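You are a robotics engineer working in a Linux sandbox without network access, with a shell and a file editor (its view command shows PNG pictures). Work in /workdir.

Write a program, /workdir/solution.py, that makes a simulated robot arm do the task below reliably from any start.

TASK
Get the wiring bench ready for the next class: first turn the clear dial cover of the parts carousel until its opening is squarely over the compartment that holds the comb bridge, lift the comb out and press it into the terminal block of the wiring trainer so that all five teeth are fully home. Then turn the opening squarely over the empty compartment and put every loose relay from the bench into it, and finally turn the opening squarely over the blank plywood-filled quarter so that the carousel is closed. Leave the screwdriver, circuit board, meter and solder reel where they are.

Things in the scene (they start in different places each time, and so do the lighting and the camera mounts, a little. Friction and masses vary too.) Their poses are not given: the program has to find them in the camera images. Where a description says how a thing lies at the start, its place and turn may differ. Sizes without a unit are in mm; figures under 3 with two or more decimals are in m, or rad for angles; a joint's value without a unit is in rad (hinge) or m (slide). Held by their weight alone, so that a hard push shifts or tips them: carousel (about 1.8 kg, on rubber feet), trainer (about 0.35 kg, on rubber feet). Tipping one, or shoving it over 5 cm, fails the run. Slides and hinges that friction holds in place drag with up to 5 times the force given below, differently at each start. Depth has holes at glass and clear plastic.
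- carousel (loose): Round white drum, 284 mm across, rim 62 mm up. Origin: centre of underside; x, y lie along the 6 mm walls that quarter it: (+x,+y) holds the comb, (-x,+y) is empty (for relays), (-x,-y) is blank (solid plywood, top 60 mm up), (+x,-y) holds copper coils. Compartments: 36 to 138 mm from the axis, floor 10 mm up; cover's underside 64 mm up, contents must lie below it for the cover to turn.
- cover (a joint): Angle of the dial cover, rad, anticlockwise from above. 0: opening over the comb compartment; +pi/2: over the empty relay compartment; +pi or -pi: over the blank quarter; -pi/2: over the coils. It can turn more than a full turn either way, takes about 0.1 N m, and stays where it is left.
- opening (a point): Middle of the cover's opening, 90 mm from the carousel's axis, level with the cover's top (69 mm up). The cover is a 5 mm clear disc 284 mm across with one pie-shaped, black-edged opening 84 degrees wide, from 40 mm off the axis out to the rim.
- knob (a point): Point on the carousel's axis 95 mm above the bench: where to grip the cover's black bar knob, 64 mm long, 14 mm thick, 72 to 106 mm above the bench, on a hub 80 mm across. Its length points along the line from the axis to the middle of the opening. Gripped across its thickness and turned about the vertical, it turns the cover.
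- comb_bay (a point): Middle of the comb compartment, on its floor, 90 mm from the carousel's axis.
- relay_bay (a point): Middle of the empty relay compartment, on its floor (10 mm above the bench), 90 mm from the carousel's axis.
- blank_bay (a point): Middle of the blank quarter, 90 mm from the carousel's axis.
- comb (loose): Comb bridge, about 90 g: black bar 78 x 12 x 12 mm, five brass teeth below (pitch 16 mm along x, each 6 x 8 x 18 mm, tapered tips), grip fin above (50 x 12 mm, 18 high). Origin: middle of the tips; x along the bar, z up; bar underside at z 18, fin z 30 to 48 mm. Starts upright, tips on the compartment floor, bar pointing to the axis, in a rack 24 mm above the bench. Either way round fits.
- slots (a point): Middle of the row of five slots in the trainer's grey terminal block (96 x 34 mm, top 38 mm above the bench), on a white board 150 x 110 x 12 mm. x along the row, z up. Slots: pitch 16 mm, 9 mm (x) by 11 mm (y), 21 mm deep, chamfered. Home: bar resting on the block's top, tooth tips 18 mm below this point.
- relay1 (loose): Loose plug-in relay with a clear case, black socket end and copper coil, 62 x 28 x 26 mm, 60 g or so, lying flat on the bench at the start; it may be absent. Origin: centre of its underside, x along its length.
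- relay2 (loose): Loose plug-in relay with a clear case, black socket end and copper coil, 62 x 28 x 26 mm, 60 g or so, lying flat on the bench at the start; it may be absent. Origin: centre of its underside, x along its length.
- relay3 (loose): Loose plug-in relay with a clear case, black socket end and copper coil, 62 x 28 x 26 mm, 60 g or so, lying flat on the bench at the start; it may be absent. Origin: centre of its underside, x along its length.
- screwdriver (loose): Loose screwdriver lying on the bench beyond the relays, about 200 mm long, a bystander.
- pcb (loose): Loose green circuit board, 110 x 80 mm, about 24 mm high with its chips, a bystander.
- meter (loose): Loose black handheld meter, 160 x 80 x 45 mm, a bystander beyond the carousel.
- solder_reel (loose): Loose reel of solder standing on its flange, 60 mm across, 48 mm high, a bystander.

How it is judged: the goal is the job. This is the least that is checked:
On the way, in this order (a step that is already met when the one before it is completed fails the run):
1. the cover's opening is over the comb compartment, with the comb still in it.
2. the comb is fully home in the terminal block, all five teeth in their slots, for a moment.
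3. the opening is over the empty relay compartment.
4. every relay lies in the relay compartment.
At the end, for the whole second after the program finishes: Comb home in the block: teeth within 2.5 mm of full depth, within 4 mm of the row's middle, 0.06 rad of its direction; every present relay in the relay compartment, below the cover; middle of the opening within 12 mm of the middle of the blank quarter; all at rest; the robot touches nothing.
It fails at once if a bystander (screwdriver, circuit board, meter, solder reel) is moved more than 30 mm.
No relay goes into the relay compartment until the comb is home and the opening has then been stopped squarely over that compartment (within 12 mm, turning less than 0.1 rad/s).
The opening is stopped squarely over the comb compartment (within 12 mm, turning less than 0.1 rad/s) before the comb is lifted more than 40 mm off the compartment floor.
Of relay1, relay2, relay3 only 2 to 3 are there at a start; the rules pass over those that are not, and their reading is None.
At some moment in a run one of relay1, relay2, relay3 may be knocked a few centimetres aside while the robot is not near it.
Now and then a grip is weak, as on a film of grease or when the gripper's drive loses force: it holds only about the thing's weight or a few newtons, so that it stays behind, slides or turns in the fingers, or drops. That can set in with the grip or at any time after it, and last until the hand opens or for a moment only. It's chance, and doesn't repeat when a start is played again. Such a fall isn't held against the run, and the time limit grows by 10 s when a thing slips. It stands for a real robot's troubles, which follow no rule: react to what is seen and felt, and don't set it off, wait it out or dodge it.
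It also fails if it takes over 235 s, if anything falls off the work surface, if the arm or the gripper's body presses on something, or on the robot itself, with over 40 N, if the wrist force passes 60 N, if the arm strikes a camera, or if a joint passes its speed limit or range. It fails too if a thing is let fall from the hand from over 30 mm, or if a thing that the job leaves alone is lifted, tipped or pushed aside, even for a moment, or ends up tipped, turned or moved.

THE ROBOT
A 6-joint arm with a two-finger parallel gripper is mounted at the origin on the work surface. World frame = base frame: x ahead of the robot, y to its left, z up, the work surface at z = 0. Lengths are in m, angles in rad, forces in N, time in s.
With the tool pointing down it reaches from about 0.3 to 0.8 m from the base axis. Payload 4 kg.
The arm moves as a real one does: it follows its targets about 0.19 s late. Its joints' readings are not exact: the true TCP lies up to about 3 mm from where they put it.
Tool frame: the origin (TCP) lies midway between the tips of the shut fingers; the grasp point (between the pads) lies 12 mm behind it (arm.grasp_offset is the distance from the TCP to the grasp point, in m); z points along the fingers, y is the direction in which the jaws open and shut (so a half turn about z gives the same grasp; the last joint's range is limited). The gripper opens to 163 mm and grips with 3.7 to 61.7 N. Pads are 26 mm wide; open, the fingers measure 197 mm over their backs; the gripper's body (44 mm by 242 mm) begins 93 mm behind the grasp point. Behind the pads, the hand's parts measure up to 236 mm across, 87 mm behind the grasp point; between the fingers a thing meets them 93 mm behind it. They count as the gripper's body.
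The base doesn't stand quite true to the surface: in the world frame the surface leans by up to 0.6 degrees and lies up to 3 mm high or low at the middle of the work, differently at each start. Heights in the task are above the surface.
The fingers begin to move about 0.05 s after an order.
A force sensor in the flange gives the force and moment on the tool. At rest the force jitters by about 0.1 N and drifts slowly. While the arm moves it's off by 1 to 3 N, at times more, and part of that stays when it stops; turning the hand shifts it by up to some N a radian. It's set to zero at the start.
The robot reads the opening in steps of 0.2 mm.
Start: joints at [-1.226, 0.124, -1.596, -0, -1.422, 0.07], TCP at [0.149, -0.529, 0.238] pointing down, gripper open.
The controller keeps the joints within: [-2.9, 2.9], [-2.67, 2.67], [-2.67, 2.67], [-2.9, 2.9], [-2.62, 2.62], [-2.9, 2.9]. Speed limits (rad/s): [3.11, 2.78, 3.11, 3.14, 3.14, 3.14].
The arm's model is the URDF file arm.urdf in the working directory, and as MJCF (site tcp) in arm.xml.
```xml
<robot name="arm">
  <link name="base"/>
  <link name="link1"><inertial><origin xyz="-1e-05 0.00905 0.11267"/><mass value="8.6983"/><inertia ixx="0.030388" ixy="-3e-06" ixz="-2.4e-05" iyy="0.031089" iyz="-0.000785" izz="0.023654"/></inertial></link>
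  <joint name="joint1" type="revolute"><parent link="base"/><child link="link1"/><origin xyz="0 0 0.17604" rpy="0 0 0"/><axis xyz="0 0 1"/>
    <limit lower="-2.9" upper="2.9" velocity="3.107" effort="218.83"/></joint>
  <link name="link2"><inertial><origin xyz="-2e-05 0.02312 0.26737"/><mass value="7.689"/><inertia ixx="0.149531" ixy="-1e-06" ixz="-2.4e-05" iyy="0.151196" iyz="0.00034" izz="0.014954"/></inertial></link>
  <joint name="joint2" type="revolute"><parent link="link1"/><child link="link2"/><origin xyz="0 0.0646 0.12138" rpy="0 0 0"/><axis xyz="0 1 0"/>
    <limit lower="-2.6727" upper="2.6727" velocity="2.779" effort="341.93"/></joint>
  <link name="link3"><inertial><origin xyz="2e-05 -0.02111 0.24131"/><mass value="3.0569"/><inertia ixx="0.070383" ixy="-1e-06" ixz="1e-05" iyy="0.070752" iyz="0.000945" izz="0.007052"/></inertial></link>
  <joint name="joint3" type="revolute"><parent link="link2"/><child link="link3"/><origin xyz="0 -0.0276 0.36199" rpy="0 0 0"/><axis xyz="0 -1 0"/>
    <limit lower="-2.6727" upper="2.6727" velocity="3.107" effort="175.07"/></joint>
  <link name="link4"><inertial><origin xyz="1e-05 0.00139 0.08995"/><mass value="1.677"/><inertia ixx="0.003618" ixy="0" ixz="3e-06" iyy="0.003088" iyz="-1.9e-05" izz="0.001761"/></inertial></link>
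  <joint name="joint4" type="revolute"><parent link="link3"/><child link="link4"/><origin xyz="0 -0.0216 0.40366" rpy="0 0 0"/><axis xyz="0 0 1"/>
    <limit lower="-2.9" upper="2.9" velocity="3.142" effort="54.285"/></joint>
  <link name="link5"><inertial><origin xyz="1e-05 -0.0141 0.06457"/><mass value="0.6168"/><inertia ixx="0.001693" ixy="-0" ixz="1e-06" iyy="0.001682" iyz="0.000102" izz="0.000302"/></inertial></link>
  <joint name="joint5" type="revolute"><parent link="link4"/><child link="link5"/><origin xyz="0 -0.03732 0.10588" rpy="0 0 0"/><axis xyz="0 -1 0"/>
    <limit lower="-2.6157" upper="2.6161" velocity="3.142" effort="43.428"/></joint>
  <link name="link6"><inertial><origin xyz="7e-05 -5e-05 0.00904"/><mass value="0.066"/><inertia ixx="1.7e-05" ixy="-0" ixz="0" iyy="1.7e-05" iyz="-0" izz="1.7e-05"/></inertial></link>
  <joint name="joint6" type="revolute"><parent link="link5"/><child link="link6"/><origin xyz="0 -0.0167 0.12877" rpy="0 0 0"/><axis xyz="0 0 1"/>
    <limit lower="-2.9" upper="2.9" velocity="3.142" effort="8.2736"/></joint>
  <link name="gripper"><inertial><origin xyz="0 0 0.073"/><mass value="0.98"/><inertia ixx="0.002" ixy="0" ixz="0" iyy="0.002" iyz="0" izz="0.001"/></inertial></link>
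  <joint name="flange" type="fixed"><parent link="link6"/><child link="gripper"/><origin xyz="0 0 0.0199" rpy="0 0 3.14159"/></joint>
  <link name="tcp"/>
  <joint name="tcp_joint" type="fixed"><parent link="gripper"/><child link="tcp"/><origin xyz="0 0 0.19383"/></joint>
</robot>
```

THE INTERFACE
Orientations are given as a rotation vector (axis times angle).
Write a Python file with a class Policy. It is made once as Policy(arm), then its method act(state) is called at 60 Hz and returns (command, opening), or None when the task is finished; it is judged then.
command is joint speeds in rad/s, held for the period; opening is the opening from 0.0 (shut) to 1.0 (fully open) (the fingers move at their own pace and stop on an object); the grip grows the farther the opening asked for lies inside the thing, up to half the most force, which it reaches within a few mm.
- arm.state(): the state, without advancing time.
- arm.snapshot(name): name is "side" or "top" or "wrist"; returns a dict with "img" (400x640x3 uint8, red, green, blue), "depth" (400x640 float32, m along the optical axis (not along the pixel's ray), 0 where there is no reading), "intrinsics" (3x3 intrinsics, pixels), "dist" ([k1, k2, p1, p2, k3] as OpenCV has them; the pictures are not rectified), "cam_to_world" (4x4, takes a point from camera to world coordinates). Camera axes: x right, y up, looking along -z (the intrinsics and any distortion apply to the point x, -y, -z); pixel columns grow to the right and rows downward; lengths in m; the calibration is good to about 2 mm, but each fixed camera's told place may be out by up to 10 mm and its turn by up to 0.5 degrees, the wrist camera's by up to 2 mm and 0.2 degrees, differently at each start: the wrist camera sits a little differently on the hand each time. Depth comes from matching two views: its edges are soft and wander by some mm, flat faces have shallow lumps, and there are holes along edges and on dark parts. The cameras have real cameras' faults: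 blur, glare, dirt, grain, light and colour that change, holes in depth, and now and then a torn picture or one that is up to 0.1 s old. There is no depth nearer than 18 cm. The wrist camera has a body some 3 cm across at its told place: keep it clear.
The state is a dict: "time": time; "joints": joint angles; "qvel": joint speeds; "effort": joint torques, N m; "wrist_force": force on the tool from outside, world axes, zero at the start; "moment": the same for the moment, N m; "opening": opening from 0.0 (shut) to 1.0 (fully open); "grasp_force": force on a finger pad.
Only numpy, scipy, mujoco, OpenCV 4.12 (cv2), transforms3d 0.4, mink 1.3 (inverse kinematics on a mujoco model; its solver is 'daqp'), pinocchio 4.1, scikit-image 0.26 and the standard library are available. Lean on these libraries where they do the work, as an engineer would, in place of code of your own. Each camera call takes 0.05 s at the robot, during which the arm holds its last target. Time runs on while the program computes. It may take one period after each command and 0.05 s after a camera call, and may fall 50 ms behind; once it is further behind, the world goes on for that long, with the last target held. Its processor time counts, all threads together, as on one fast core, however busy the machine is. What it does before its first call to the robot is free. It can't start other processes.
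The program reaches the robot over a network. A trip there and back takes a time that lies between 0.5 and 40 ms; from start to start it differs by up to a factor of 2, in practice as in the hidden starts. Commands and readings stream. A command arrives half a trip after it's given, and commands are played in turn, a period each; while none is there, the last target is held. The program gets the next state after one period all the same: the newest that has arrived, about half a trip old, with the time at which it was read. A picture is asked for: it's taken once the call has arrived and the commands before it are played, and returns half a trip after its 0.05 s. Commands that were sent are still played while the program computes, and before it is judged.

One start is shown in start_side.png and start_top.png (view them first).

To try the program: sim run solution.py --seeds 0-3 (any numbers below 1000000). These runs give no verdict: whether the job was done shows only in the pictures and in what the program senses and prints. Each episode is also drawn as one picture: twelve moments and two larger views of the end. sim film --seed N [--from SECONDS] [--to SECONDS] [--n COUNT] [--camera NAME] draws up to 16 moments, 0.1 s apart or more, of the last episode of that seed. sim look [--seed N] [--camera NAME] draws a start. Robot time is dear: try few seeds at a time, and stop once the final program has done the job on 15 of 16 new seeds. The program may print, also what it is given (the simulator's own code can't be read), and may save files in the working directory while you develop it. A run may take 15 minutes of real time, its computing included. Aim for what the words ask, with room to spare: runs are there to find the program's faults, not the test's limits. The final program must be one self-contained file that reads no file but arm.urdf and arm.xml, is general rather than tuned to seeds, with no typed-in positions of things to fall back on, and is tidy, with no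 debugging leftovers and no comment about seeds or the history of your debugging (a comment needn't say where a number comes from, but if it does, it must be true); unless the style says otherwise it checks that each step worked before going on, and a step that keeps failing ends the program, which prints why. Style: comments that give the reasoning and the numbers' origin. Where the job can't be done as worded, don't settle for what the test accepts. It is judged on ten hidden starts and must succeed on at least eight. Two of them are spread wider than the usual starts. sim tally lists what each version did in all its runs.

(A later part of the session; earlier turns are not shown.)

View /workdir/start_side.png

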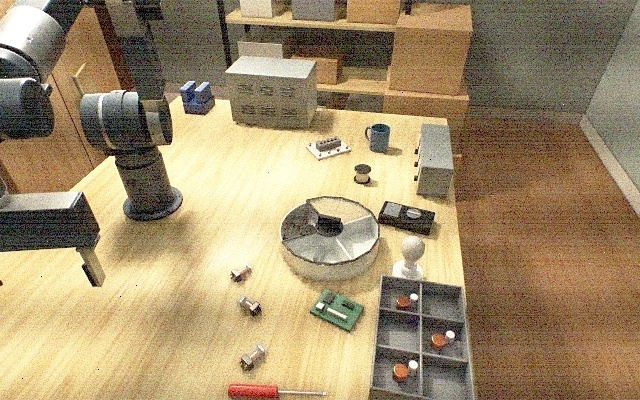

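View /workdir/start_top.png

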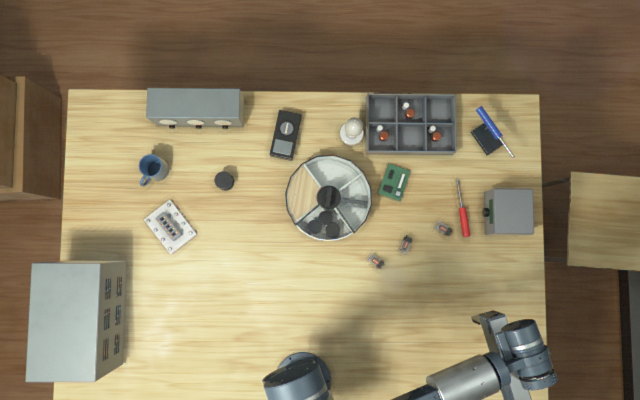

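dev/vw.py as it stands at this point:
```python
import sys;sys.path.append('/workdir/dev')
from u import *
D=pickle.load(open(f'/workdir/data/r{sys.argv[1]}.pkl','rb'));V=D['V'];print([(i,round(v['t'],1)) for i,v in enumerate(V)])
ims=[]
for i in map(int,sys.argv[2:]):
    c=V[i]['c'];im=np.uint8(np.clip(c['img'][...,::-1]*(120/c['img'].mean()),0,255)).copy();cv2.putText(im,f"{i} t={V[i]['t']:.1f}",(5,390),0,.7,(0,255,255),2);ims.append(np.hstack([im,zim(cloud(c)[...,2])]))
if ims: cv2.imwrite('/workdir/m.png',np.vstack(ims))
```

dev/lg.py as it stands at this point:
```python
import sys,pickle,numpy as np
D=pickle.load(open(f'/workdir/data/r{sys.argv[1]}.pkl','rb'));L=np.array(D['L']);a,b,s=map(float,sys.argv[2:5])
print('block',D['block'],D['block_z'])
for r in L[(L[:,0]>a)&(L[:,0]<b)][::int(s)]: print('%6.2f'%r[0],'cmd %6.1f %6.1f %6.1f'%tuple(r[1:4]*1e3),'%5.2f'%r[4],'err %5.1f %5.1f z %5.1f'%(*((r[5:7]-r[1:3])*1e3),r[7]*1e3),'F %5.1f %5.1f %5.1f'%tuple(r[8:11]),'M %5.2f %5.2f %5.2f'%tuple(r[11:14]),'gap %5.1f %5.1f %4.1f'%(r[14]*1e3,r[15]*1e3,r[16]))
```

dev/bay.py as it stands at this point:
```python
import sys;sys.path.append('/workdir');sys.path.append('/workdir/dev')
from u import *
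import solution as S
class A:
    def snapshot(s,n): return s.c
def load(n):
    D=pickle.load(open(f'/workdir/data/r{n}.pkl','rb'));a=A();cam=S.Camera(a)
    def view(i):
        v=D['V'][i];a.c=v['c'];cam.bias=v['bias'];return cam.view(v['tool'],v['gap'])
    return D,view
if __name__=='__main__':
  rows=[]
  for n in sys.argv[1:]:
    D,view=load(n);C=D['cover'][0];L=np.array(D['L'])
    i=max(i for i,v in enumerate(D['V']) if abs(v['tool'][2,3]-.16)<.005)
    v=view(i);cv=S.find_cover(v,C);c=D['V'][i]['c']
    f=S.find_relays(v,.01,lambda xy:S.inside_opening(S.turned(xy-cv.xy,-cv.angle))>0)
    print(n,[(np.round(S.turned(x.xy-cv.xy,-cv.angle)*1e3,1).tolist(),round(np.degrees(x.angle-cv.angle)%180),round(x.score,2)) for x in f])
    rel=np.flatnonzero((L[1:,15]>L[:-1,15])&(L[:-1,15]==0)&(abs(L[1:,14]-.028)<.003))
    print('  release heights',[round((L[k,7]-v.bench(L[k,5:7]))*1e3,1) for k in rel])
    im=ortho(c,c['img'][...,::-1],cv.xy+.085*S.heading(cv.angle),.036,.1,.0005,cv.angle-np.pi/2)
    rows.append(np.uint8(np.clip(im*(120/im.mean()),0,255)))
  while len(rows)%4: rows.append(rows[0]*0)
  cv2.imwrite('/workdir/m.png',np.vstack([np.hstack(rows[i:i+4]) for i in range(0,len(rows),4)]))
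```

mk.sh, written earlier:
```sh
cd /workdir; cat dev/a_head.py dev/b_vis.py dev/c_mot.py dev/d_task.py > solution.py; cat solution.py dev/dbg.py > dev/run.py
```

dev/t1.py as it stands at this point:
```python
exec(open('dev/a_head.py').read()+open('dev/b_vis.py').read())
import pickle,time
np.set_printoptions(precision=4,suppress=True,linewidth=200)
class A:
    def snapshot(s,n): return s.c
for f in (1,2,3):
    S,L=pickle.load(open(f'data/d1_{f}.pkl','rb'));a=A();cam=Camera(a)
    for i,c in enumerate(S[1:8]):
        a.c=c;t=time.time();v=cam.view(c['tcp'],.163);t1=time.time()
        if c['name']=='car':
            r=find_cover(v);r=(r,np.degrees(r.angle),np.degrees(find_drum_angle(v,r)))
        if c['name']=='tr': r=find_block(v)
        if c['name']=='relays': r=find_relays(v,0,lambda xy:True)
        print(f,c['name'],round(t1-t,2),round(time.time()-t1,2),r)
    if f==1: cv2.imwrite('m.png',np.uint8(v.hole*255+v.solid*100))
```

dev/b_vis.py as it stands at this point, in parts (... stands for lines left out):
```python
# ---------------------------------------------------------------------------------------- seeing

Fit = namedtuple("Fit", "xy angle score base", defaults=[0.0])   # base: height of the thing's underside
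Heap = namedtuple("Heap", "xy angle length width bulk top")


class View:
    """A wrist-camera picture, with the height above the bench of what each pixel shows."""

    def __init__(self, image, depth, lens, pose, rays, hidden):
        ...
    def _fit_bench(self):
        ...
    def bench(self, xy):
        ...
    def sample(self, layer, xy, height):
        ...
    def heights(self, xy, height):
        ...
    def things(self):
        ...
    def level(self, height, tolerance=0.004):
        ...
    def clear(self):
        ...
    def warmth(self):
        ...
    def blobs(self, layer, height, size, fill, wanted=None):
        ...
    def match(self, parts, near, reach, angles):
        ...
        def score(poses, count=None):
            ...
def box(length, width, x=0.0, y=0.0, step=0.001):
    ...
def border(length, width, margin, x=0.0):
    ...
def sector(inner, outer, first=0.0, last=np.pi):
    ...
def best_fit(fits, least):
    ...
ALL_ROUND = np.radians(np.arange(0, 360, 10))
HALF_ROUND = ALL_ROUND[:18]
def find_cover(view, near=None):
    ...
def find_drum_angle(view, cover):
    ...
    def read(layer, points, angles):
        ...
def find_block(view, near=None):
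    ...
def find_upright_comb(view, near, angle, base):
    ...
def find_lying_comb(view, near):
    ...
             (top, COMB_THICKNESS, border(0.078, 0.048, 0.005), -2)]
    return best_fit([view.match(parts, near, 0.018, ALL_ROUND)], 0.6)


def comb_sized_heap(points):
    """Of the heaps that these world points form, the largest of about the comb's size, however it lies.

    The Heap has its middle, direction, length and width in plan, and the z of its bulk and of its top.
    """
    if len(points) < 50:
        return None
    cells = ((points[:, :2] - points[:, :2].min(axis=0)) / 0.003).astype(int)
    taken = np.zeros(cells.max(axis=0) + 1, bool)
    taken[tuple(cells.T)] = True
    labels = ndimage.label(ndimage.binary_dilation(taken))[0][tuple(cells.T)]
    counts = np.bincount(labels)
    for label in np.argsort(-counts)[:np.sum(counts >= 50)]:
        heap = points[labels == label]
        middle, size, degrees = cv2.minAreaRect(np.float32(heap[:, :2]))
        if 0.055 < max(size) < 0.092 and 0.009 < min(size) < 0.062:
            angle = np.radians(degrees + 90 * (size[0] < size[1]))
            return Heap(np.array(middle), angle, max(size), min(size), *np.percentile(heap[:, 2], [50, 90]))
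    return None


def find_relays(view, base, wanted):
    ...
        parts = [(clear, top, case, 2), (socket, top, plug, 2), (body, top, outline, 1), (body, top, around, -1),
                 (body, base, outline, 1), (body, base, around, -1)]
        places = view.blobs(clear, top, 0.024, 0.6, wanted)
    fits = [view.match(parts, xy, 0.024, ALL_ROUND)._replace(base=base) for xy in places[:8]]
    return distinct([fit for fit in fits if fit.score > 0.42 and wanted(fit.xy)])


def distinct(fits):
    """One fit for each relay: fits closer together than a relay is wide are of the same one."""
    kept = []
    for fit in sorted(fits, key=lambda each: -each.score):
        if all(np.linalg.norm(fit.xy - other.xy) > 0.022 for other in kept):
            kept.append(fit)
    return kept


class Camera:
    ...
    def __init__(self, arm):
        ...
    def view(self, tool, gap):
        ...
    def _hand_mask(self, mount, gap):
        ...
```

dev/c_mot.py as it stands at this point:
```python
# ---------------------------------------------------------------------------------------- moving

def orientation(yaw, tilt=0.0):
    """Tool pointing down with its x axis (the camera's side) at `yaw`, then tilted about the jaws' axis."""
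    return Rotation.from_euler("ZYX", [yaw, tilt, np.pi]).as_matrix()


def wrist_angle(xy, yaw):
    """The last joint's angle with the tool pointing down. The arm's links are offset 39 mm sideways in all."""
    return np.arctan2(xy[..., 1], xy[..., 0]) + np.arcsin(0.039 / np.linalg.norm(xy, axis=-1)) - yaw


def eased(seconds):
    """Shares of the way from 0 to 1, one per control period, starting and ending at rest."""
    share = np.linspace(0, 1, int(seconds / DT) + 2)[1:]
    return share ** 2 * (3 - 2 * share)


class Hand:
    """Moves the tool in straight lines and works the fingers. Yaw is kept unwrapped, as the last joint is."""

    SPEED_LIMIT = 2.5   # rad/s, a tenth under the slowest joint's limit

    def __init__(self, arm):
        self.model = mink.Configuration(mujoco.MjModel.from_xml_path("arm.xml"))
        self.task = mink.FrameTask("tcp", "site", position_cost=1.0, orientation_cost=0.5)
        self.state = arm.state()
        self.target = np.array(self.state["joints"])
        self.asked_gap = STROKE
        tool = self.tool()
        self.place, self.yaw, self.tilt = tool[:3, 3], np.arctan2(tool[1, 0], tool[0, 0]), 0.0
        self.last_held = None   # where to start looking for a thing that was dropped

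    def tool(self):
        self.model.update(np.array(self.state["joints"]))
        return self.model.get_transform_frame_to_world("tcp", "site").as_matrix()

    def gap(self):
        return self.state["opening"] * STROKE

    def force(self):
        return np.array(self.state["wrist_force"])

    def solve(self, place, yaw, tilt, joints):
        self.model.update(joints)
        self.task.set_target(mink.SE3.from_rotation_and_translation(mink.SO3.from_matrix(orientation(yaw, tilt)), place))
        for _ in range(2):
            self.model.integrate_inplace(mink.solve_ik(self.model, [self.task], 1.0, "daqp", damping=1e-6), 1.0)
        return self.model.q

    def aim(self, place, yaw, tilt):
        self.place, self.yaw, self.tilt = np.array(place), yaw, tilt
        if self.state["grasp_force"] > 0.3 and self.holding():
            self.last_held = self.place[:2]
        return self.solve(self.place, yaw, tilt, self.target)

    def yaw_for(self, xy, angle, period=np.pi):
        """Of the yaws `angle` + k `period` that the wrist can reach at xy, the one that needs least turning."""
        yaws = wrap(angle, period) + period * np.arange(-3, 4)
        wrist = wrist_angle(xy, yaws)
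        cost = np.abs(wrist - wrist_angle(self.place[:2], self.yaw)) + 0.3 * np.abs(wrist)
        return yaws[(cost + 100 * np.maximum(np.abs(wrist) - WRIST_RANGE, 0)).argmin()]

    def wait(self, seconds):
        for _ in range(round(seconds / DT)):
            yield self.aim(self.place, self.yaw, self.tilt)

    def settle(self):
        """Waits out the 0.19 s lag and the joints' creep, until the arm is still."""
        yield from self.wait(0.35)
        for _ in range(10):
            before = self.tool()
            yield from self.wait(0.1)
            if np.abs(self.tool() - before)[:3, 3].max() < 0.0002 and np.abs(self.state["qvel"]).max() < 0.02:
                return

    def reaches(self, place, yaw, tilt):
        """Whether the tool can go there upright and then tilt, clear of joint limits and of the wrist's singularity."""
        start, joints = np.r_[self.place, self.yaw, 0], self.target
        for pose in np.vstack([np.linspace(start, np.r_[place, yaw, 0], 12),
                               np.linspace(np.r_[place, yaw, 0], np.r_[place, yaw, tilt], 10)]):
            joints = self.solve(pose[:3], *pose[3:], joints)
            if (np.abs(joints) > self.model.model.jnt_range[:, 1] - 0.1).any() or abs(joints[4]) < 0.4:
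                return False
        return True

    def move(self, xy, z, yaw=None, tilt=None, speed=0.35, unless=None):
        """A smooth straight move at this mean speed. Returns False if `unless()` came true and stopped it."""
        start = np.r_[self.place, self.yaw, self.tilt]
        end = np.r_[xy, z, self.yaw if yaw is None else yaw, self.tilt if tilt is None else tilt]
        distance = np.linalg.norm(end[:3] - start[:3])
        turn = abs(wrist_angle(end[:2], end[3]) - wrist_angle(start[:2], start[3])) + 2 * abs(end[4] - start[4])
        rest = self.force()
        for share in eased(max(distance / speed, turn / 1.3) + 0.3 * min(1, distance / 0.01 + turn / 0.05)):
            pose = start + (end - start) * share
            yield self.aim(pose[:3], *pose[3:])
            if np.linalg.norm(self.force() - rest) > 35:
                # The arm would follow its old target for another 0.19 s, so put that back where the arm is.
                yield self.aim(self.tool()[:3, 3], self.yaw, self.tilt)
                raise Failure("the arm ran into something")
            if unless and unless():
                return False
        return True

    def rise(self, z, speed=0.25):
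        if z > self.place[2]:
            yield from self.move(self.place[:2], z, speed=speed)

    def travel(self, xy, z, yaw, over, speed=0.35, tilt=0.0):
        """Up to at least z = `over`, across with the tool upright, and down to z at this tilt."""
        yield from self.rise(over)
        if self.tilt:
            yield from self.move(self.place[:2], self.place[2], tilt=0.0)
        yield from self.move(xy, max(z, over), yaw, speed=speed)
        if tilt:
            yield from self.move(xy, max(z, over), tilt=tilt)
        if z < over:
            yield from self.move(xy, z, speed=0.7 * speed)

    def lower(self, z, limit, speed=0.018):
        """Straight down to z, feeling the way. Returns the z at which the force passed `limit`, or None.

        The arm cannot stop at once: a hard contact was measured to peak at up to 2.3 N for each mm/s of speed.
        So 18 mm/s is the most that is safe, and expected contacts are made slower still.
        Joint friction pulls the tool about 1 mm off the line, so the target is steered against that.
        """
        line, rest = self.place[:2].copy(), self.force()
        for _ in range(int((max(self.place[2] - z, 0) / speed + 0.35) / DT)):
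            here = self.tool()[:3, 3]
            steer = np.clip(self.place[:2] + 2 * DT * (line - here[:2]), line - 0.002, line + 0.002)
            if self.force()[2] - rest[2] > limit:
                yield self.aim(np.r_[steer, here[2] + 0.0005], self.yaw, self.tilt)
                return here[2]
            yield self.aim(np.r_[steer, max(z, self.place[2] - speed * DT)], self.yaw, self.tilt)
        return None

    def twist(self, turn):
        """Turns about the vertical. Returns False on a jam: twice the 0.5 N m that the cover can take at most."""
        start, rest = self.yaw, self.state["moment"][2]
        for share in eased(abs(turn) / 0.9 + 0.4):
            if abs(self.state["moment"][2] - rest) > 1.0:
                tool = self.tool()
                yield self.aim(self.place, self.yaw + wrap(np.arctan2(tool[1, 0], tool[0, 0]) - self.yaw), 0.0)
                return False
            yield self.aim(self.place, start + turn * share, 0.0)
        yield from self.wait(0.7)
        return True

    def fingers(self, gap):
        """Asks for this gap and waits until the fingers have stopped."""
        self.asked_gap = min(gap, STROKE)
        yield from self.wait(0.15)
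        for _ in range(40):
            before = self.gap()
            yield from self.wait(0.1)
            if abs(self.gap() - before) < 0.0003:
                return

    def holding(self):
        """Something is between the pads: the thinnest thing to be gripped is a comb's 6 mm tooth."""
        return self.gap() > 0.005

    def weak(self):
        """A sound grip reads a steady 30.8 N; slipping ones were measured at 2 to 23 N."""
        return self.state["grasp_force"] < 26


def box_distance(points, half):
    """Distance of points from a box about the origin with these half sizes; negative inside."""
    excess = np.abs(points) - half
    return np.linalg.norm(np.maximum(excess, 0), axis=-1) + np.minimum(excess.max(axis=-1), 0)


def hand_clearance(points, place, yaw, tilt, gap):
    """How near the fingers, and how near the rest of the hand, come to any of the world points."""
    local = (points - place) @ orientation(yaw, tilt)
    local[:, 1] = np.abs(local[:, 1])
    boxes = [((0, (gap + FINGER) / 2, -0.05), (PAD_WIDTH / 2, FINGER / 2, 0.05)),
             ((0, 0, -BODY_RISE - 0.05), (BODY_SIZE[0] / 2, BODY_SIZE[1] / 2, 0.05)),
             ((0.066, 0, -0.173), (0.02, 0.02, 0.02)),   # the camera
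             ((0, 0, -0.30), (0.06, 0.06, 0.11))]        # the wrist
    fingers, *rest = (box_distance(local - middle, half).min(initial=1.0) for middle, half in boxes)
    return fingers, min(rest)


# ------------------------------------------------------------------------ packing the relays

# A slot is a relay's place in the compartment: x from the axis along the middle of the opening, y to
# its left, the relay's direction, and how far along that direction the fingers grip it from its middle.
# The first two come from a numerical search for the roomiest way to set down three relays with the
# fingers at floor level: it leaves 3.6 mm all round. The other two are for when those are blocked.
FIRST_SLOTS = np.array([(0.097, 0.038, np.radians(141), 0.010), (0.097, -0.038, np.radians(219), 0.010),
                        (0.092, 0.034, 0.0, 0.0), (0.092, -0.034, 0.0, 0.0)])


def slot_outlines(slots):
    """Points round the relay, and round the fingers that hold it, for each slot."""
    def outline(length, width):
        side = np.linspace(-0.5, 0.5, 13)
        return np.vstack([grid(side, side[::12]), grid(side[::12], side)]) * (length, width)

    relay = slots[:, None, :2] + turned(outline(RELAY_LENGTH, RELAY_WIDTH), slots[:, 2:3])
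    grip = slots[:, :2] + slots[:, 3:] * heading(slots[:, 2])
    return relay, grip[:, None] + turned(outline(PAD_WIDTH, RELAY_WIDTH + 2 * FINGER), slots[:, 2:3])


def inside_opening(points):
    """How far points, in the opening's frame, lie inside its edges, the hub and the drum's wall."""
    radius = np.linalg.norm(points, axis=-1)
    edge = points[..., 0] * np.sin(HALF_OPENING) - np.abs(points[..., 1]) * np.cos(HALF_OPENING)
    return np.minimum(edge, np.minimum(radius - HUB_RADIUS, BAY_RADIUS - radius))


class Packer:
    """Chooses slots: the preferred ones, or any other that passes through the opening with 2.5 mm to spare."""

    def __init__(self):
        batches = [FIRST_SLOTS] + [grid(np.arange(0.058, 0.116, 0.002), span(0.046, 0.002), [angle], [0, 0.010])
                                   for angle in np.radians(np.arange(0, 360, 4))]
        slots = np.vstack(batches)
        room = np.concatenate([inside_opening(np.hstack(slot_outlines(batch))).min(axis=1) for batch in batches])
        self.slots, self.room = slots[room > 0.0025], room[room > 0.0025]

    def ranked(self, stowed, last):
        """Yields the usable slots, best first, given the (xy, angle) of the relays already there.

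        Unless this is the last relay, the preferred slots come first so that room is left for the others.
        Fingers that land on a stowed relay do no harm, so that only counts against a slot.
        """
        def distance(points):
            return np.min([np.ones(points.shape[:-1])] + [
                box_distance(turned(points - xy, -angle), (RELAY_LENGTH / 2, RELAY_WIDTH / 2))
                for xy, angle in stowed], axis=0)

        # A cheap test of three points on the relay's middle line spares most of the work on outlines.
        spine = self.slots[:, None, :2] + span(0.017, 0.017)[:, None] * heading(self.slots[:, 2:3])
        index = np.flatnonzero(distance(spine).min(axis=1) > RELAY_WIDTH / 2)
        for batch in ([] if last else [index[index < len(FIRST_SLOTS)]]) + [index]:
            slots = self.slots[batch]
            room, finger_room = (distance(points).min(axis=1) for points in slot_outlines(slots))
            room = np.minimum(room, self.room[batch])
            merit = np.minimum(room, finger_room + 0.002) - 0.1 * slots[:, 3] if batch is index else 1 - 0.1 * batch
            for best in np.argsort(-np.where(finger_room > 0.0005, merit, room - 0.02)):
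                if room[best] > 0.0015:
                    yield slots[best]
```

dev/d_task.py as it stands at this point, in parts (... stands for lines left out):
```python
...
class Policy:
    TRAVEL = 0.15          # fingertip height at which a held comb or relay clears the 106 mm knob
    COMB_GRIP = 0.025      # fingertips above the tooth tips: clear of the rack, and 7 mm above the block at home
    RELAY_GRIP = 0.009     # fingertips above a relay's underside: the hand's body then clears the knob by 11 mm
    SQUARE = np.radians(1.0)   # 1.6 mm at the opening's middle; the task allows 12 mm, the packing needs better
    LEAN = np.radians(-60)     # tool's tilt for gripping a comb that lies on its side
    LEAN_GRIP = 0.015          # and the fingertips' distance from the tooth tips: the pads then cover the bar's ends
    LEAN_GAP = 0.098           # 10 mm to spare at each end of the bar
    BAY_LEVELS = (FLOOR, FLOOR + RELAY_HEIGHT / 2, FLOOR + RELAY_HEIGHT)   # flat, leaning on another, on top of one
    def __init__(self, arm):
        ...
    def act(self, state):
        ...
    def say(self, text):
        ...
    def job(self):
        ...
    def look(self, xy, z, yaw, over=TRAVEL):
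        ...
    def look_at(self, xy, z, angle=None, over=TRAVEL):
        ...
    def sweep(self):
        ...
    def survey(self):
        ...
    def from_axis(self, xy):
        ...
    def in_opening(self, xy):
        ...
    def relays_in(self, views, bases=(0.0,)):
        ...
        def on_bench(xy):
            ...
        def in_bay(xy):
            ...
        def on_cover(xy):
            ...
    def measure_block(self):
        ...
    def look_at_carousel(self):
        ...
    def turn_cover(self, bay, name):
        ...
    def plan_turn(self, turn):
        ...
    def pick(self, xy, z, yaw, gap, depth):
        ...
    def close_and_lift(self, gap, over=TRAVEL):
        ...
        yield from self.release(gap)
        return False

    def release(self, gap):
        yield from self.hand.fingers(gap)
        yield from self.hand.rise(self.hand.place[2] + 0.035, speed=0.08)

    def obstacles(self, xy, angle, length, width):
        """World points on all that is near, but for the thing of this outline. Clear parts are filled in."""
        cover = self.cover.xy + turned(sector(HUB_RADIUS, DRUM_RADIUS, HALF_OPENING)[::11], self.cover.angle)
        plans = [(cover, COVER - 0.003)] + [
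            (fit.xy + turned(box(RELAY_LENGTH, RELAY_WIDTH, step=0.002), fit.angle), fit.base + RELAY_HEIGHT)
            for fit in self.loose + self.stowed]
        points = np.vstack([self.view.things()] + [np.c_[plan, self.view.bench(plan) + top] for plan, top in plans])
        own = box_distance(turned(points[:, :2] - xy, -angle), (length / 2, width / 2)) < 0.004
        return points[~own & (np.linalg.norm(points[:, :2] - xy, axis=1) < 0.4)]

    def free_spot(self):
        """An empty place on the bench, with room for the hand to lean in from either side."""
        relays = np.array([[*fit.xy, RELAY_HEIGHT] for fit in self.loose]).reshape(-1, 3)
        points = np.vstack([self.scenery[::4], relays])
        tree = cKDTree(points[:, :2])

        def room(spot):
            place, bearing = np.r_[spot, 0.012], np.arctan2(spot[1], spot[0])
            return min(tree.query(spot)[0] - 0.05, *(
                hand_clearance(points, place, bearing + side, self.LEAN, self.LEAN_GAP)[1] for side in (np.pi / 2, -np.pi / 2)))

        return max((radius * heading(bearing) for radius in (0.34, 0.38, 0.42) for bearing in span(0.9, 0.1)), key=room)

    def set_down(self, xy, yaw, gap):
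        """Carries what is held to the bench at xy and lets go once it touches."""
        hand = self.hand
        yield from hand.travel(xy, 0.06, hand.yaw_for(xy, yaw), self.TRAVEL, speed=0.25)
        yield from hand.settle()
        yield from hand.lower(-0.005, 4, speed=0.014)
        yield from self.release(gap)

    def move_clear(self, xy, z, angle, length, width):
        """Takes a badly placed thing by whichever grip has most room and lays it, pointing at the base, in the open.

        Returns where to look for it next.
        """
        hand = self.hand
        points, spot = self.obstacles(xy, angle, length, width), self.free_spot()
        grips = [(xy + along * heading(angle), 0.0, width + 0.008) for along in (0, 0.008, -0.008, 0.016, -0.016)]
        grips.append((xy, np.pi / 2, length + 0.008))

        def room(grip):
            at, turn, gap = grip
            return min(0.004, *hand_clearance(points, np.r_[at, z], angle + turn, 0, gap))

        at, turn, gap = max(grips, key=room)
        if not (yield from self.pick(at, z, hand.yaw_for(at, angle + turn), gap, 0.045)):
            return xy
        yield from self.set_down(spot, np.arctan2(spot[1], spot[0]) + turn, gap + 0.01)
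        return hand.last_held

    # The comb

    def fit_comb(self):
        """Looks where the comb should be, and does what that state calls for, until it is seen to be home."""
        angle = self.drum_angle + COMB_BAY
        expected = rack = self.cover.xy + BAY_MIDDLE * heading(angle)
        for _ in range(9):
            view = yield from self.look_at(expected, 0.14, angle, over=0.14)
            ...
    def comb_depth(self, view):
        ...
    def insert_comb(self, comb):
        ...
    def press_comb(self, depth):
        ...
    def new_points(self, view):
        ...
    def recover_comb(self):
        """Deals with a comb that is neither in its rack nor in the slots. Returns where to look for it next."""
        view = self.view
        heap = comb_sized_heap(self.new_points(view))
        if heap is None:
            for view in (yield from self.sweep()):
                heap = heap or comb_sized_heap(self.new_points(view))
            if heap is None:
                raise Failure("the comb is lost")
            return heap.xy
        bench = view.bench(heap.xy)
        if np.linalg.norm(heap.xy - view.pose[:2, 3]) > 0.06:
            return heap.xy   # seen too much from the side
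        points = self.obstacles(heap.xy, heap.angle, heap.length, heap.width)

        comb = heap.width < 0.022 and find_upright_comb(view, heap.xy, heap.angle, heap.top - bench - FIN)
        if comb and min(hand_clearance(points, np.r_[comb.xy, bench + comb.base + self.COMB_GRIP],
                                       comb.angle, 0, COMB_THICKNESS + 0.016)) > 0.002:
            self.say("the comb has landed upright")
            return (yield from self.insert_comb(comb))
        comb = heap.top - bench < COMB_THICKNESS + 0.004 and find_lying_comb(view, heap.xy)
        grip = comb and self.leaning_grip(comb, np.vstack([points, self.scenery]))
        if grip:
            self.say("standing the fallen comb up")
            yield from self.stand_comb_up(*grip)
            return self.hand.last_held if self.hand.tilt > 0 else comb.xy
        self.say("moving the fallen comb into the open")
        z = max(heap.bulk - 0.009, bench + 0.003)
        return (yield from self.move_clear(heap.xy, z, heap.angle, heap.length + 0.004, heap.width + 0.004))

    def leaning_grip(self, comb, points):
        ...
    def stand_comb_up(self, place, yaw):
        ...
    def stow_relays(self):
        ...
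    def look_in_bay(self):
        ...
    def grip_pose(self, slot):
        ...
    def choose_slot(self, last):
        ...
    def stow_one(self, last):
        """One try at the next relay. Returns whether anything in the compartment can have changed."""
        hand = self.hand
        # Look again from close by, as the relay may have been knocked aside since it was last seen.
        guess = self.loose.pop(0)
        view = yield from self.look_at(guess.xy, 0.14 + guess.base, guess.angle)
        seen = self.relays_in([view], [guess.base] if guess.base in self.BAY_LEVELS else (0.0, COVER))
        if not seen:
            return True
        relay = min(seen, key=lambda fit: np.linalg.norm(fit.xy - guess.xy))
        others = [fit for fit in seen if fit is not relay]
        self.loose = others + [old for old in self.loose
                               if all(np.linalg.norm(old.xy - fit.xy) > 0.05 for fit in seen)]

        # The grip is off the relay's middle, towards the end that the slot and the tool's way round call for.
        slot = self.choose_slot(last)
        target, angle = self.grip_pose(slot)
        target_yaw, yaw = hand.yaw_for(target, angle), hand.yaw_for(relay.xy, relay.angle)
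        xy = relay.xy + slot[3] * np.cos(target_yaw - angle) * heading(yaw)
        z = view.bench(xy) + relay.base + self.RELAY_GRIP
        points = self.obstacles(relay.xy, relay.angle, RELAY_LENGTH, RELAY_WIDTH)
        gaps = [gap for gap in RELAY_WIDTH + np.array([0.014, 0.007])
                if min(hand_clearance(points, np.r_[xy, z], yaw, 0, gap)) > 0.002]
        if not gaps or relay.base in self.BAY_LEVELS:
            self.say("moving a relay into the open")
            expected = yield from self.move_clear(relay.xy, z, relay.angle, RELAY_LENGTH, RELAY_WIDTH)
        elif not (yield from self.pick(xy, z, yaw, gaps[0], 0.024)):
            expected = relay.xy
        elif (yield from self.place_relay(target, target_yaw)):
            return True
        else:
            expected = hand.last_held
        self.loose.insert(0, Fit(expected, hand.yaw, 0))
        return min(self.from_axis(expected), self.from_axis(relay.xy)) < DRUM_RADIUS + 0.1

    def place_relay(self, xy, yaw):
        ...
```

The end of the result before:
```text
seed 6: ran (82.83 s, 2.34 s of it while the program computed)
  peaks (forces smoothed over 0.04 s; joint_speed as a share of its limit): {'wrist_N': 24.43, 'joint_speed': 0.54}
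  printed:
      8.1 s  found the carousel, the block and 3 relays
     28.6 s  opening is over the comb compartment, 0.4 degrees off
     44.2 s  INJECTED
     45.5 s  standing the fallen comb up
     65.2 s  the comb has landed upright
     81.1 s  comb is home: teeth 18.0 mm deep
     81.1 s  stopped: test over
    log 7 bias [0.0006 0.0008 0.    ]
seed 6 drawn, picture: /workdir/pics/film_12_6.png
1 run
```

```bash
cd /workdir; sim run dev/run_cblock.py --seeds 7; sim run dev/run_ccover.py --seeds 8; sim run dev/run_cbay.py --seeds 9; sim film --seed 6 --from 44 --to 66 --n 12
```

```text
seed 7: ran (114.89 s, 3.51 s of it while the program computed)
  peaks (forces smoothed over 0.04 s; joint_speed as a share of its limit): {'wrist_N': 23.09, 'joint_speed': 0.55}
  printed:
      8.2 s  found the carousel, the block and 3 relays
     29.5 s  opening is over the comb compartment, 0.0 degrees off
     45.9 s  INJECTED
     48.9 s  moving the fallen comb into the open
     55.4 s  the grip did not hold
     58.8 s  moving the fallen comb into the open
     77.2 s  standing the fallen comb up
     95.2 s  the comb has landed upright
    113.0 s  comb is home: teeth 18.2 mm deep
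    113.0 s  stopped: test over
    log 8 bias [ 0.0001 -0.0001 -0.    ]
seed 7 drawn, picture: /workdir/pics/film_13_7.png
1 run
seed 8: ran (111.31 s, 2.48 s of it while the program computed)
  peaks (forces smoothed over 0.04 s; joint_speed as a share of its limit): {'wrist_N': 28.32, 'joint_speed': 0.55}
  printed:
      8.1 s  found the carousel, the block and 3 relays
     29.5 s  opening is over the comb compartment, 0.6 degrees off
     35.4 s  the grip did not hold
     52.0 s  INJECTED
     53.5 s  moving the fallen comb into the open
     72.6 s  standing the fallen comb up
     91.9 s  the comb has landed upright
    109.5 s  comb is home: teeth 18.0 mm deep
    109.5 s  stopped: test over
    log 9 bias [-0.0001 -0.0004 -0.    ]
seed 8 drawn, picture: /workdir/pics/film_14_8.png
1 run
seed 9: ran (47.88 s, 2.43 s of it while the program computed)
  peaks (forces smoothed over 0.04 s; joint_speed as a share of its limit): {'wrist_N': 55.31, 'joint_speed': 0.54}
  printed:
      8.2 s  found the carousel, the block and 2 relays
     28.2 s  opening is over the comb compartment, 0.1 degrees off
     42.9 s  INJECTED
     43.9 s  moving the fallen comb into the open
     46.1 s  the fingers met something on the way down
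     46.3 s  stopped: the arm ran into something
    log 10 bias [0.0014 0.001  0.    ]
seed 9 drawn, picture: /workdir/pics/film_15_9.png
1 run
picture: /workdir/pics/part_0_6.png
```

```bash
cd /workdir; python dev/vw.py 10 8 9; python dev/lg.py 10 45.4 46.5 2
```

View /workdir/m.png

View /workdir/pics/part_0_6.png

```text
[(0, 1.9), (1, 3.9), (2, 6.1), (3, 8.2), (4, 12.3), (5, 15.9), (6, 18.9), (7, 28.2), (8, 29.8), (9, 43.9)]
block (array([0.43814551, 0.397093  ]), np.float64(0.904330846706711), np.float64(0.8479949831962585), 0.0) 0.037435394077931075
 45.42 cmd  630.9   66.5   62.6  1.37 err  -0.3  -0.2 z  69.1 F  -5.1   3.1  -0.7 M -0.02 -0.04 -0.10 gap  61.4  61.3  0.0
 45.45 cmd  630.9   66.5   62.6  1.37 err  -0.3  -0.1 z  67.3 F  -9.3   3.8  31.0 M  0.16  2.26 -0.14 gap  61.4  61.3 16.5
 45.48 cmd  630.9   66.5   62.6  1.37 err  -0.1  -0.1 z  67.0 F  -6.6   3.4  44.9 M  0.16  2.28 -0.14 gap  61.4  61.3 22.7
 45.52 cmd  630.9   66.5   62.6  1.37 err   0.0   0.0 z  67.0 F  -7.9   3.5  41.9 M  0.14  2.34 -0.14 gap  61.4  61.3 20.8
 45.55 cmd  630.9   66.5   62.6  1.37 err   0.5   0.2 z  67.1 F  -8.2   4.9  43.6 M  0.44  2.52 -0.21 gap  61.4  61.3 21.8
 45.58 cmd  630.9   66.5   62.6  1.37 err   0.9   0.3 z  67.1 F  -8.8   5.2  44.8 M  0.49  2.58 -0.22 gap  61.4  61.3 22.5
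 45.62 cmd  630.9   66.5   62.6  1.37 err   1.2   0.4 z  67.1 F  -8.7   5.2  46.3 M  0.46  2.61 -0.23 gap  61.4  61.3 23.0
 45.65 cmd  630.9   66.5   62.6  1.37 err   1.4   0.5 z  67.1 F  -8.6   4.8  46.7 M  0.44  2.64 -0.21 gap  61.4  61.3 23.3
 45.68 cmd  630.9   66.5   62.6  1.37 err   1.5   0.5 z  67.1 F  -8.7   4.6  47.2 M  0.47  2.66 -0.22 gap  61.4  61.3 23.6
 45.72 cmd  630.9   66.5   62.6  1.37 err   1.6   0.6 z  67.1 F  -8.6   4.8  47.4 M  0.49  2.68 -0.22 gap  61.4  61.3 23.7
 45.75 cmd  630.9   66.5   62.6  1.37 err   1.7   0.6 z  67.1 F  -8.4   4.6  47.9 M  0.50  2.69 -0.24 gap  61.4  61.3 23.8
 45.78 cmd  630.9   66.5   62.6  1.37 err   1.7   0.6 z  67.1 F  -8.9   4.9  48.3 M  0.50  2.71 -0.23 gap  61.4  61.3 23.9
 45.82 cmd  630.8   66.5   62.0  1.37 err   1.9   0.7 z  67.2 F  -8.6   4.8  47.9 M  0.51  2.70 -0.23 gap  61.4  61.3 24.0
 45.85 cmd  630.7   66.4   61.4  1.37 err   2.0   0.7 z  67.2 F  -8.9   5.0  48.1 M  0.51  2.72 -0.23 gap  61.4  61.3 24.0
 45.88 cmd  630.6   66.4   60.8  1.37 err   2.2   0.8 z  67.1 F  -8.8   4.8  48.5 M  0.56  2.75 -0.23 gap  61.4  61.3 24.1
 45.92 cmd  630.4   66.4   60.2  1.37 err   2.4   0.8 z  67.2 F  -9.1   5.2  49.0 M  0.59  2.78 -0.22 gap  61.4  61.3 24.5
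 45.95 cmd  630.3   66.3   59.6  1.37 err   2.8   0.9 z  67.2 F  -8.8   5.5  49.4 M  0.65  2.78 -0.25 gap  61.4  61.3 24.7
 45.98 cmd  630.1   66.3   59.0  1.37 err   3.1   1.0 z  67.2 F  -8.9   5.6  50.1 M  0.80  2.86 -0.28 gap  61.4  61.3 25.1
 46.02 cmd  630.0   66.2   58.4  1.37 err   3.6   1.2 z  67.2 F  -9.1   6.3  50.7 M  0.91  2.93 -0.30 gap  61.4  61.3 25.6
 46.05 cmd  629.8   66.1   57.8  1.37 err   4.0   1.3 z  67.2 F  -9.3   6.8  51.7 M  0.99  3.01 -0.31 gap  61.4  61.3 26.1
 46.08 cmd  629.6   66.1   57.2  1.37 err   4.5   1.4 z  67.2 F  -9.7   7.4  52.8 M  1.11  3.09 -0.34 gap  61.4  61.3 26.7
 46.12 cmd  629.4   66.0   67.8  1.37 err   5.0   1.6 z  67.3 F  -9.6   8.0  54.2 M  1.22  3.18 -0.37 gap  61.4  61.3 27.3
 46.15 cmd  629.4   66.0   68.4  1.37 err   5.4   1.7 z  67.3 F  -9.6   8.6  55.5 M  1.35  3.23 -0.40 gap  61.4  61.3 27.9
 46.18 cmd  629.4   66.0   70.2  1.37 err   5.5   1.8 z  67.3 F  -8.9   8.2  54.9 M  1.24  3.02 -0.38 gap  61.4  61.3 27.5
 46.22 cmd  629.4   66.0   73.1  1.37 err   5.5   1.8 z  67.4 F  -8.9   8.0  43.9 M  1.12  2.50 -0.36 gap  61.4  61.3 22.4
 46.25 cmd  629.4   66.0   76.9  1.37 err   5.5   1.8 z  67.8 F  -7.6   7.9  26.6 M  0.92  1.47 -0.33 gap  61.4  61.3 13.5
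 46.28 cmd  634.8   67.8   68.0  1.37 err  -0.1  -0.0 z  68.2 F  -4.6   6.6  10.1 M  0.69  0.11 -0.28 gap  61.4  61.3  5.2
 46.32 cmd  634.8   67.8   68.0  1.37 err  -0.9  -0.2 z  68.5 F  -5.7   2.6  -0.6 M -0.04 -0.03 -0.10 gap  61.4  61.3  0.0
 46.35 cmd  634.8   67.8   68.0  1.37 err  -1.9  -0.4 z  68.6 F  -5.5   2.8   0.8 M -0.02 -0.07 -0.11 gap  61.4  61.3  0.0
 46.38 cmd  634.8   67.8   68.0  1.37 err  -2.6  -0.5 z  68.3 F  -6.0   3.0  -0.5 M -0.02 -0.01 -0.11 gap  61.4  61.3  0.0
 46.42 cmd  634.8   67.8   68.0  1.37 err  -2.9  -0.5 z  68.0 F  -5.3   3.2   2.4 M  0.07 -0.08 -0.13 gap  61.4  61.3  2.1
 46.45 cmd  634.8   67.8   68.0  1.37 err  -2.8  -0.5 z  67.8 F  -8.1   3.0   8.7 M  0.06  0.86 -0.11 gap  61.4  61.3  4.8
 46.48 cmd  634.8   67.8   68.0  1.37 err  -2.5  -0.5 z  67.8 F  -8.6   4.1   6.8 M  0.29  0.90 -0.16 gap  61.4  61.3  3.6
```

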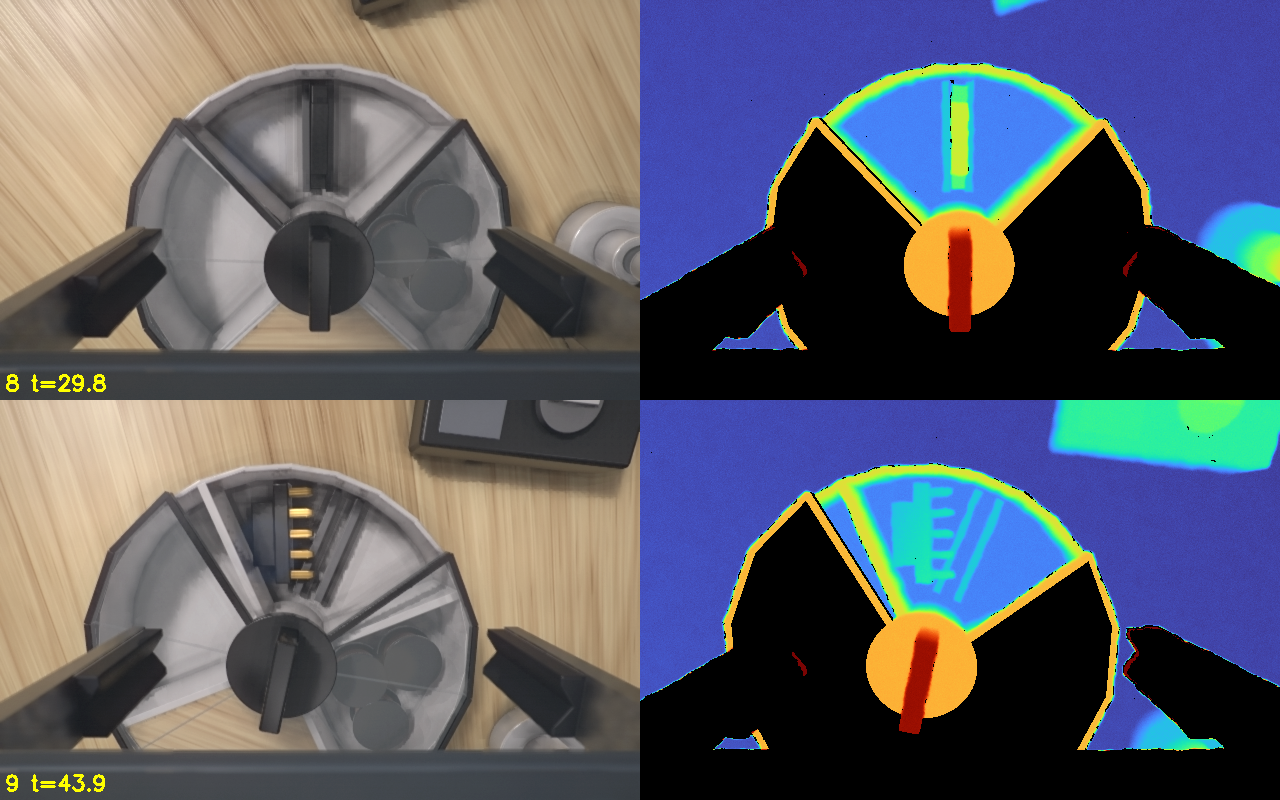

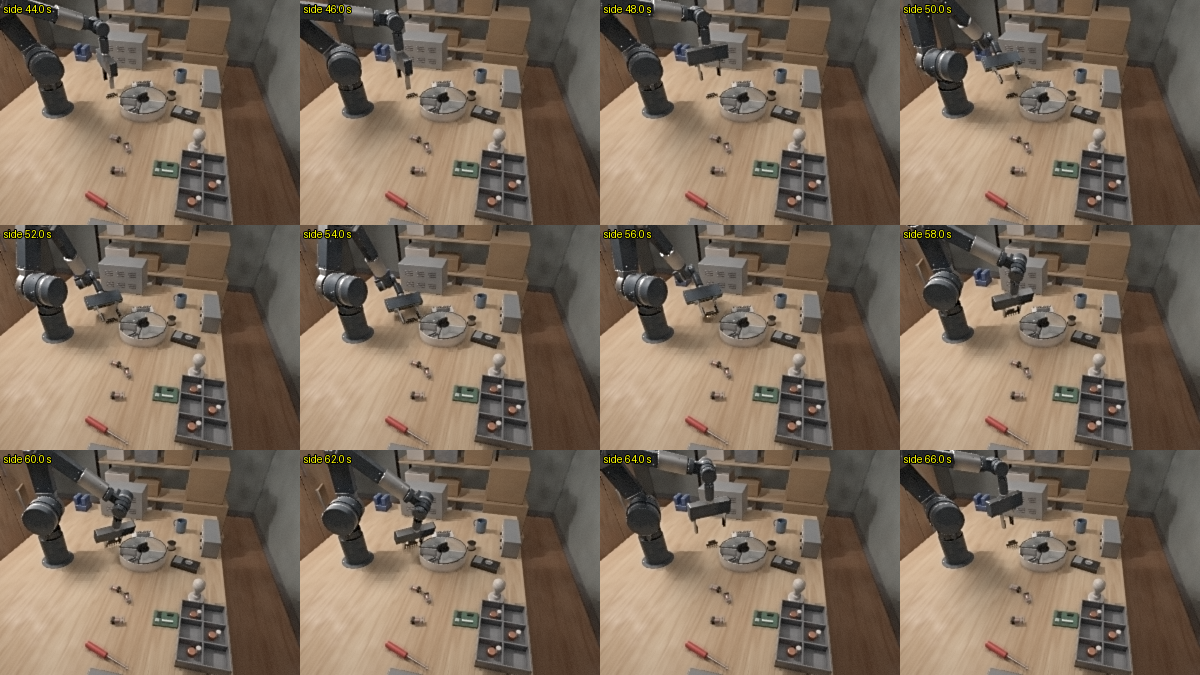

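```bash
cd /workdir; python - <<'E'
def rep(s,a,b,n=1):
    assert s.count(a)>=1,a
    return s.replace(a,b)
s=open('dev/b_vis.py').read()
s=rep(s,"xy angle length width bulk top","xy angle width plan bulk top")
s=rep(s,"The Heap has its middle, direction, length and width in plan, and the z of its bulk and of its top.","The Heap has its middle, direction, width and points in plan, and the z of its bulk and of its top.")
s=rep(s,"angle, max(size), min(size), *np","angle, min(size), heap[:, :2], *np")
s=rep(s,"def distinct(",'''def relay_plan(relay):
    return relay.xy + turned(box(RELAY_LENGTH, RELAY_WIDTH, step=0.002), relay.angle)


def distinct(''')
open('dev/b_vis.py','w').write(s)

s=open('dev/c_mot.py').read()
s=rep(s,"if np.linalg.norm(self.force() - rest) > 35:","if np.linalg.norm(self.force()) > np.linalg.norm(rest) + 30:")
s=rep(s,"# ------------------------------------------------------------------------ packing",'''def roomiest_grip(plan, angle, z, points):
    """A grip from above on a thing with these points in plan, lying along `angle`, that keeps clear of the points.

    Grips that are square, central and close-fitting are tried first. Returns (xy, yaw, gap), or None.
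    """
    middle = (plan.min(axis=0) + plan.max(axis=0)) / 2
    near = points[(np.linalg.norm(points[:, :2] - middle, axis=1) < 0.17) & (points[:, 2] > z - 0.004)]
    margins = [0.003, 0.009, 0.015]
    choices = grid([0, np.pi / 2, 0.2, -0.2], span(0.036, 0.006), margins, margins)
    cost = 0.05 * np.abs(np.sin(2 * choices[:, 0])) + np.abs(choices[:, 1]) + choices[:, 2:].sum(axis=1)
    for turn, along, right, left in choices[np.argsort(cost, kind="stable")]:
        local = turned(plan - middle, -angle - turn)
        across = local[np.abs(local[:, 0] - along) < PAD_WIDTH / 2, 1]
        if len(across) > 0.08 * len(plan):
            low, high = across.min() - right, across.max() + left
            xy = middle + turned(np.array([along, (low + high) / 2]), angle + turn)
            if min(hand_clearance(near, np.r_[xy, z], angle + turn, 0, high - low)) > 0.001:
                return xy, angle + turn, high - low
    return None


# ------------------------------------------------------------------------ packing''')
open('dev/c_mot.py','w').write(s)

s=open('dev/d_task.py').read()
a=s.index("    def obstacles");b=s.index("    def free_spot")
s=s[:a]+'''    def obstacles(self, own):
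        """World points on everything in the last view but the thing with the plan `own`. Clear parts are filled in."""
        cover = self.cover.xy + turned(sector(HUB_RADIUS, DRUM_RADIUS, HALF_OPENING)[::11], self.cover.angle)
        plans = [(relay_plan(fit), fit.base + RELAY_HEIGHT) for fit in self.loose + self.stowed] + [(cover, COVER - 0.003)]
        points = np.vstack([self.view.things()] + [np.c_[plan, self.view.bench(plan) + top] for plan, top in plans])
        return points[cKDTree(own).query(points[:, :2], distance_upper_bound=0.004)[0] == np.inf]

'''+s[b:]
a=s.index("    def move_clear");b=s.index("    # The comb\n")
s=s[:a]+'''    def move_clear(self, plan, angle, z):
        """Takes a badly placed thing any way it can be had and lays it in the open, pointing at the base.

        Returns where to look for it next.
        """
        hand, points = self.hand, self.obstacles(plan)
        grip = roomiest_grip(plan, angle, z, points)
        if grip is None:
            raise Failure("there is no room for the fingers round a fallen or crowded part")
        xy, yaw, gap = grip
        tallest = points[np.linalg.norm(points[:, :2] - xy, axis=1) < gap / 2 + 0.03, 2].max(initial=z + 0.02)
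        if not (yield from self.pick(xy, z, hand.yaw_for(xy, yaw), gap, tallest + 0.005 - z)):
            return plan.mean(axis=0)
        spot = self.free_spot()
        yield from self.set_down(spot, np.arctan2(spot[1], spot[0]) + yaw - angle, gap + 0.01)
        return hand.last_held

'''+s[b:]
s=rep(s,"self.obstacles(heap.xy, heap.angle, heap.length, heap.width)","self.obstacles(heap.plan)")
s=rep(s,"self.move_clear(heap.xy, z, heap.angle, heap.length + 0.004, heap.width + 0.004)","self.move_clear(heap.plan, heap.angle, z)")
s=rep(s,"self.obstacles(relay.xy, relay.angle, RELAY_LENGTH, RELAY_WIDTH)","self.obstacles(relay_plan(relay))")
s=rep(s,"self.move_clear(relay.xy, z, relay.angle, RELAY_LENGTH, RELAY_WIDTH)","self.move_clear(relay_plan(relay), relay.angle, z)")
s=rep(s,'''        view = self.view
        heap =''','''        view = self.view
        self.cover = find_cover(view, self.cover.xy) or self.cover
        heap =''')
s=rep(s,"z = max(heap.bulk - 0.009, bench + 0.003)","z = max(heap.bulk - 0.008, bench + 0.003)")
open('dev/d_task.py','w').write(s)
E
sh dev/mk.sh; cat > dev/t3.py <<'E'
from bay import *
import time
class Arm:
    def state(s): return dict(joints=np.array([-1.226, 0.124, -1.596, -0, -1.422, 0.07]),time=0)
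p=S.Policy(Arm());ims=[]
for n,i in((10,9),(8,9),(9,10),(7,9)):
    D,view=load(n);v=p.view=view(i);p.scenery=D['scenery'];p.cover=S.Fit(*D['cover']);c0=p.cover;p.cover=S.find_cover(v,p.cover.xy) or p.cover
    t=time.time();h=S.comb_sized_heap(p.new_points(v));pts=p.obstacles(h.plan);z=h.bulk-.008;g=S.roomiest_grip(h.plan,h.angle,z,pts);print(n,c0[:2],p.cover[:3],h.width,h.bulk,h.top,g,time.time()-t,S.find_lying_comb(v,h.xy))
    c=D['V'][i]['c'];im=ortho(c,c['img'][...,::-1],h.xy,h.bulk,.1,.0005).copy();px=lambda q:np.int32((q-h.xy)*[1,-1]/.0005+200)
    for q in px(h.plan): im[q[1],q[0]]=(0,255,0)
    if g:
      for sg in(1,-1): cv2.polylines(im,[px(g[0]+S.turned(np.array([[-.013,0],[.013,0],[.013,.017],[-.013,.017]])*[1,sg]+[0,sg*g[2]/2],g[1]))],True,(0,0,255))
    ims.append(im)
cv2.imwrite('m.png',np.hstack(ims))
E
python dev/t3.py
```

View /workdir/m.png

```text
Traceback (most recent call last):
  File "/workdir/dev/t3.py", line 8, in <module>
    t=time.time();h=S.comb_sized_heap(p.new_points(v));pts=p.obstacles(h.plan);z=h.bulk-.008;g=S.roomiest_grip(h.plan,h.angle,z,pts);print(n,c0[:2],p.cover[:3],h.width,h.bulk,h.top,g,time.time()-t,S.find_lying_comb(v,h.xy))
                                                                       ^^^^^^
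AttributeError: 'NoneType' object has no attribute 'plan'
```

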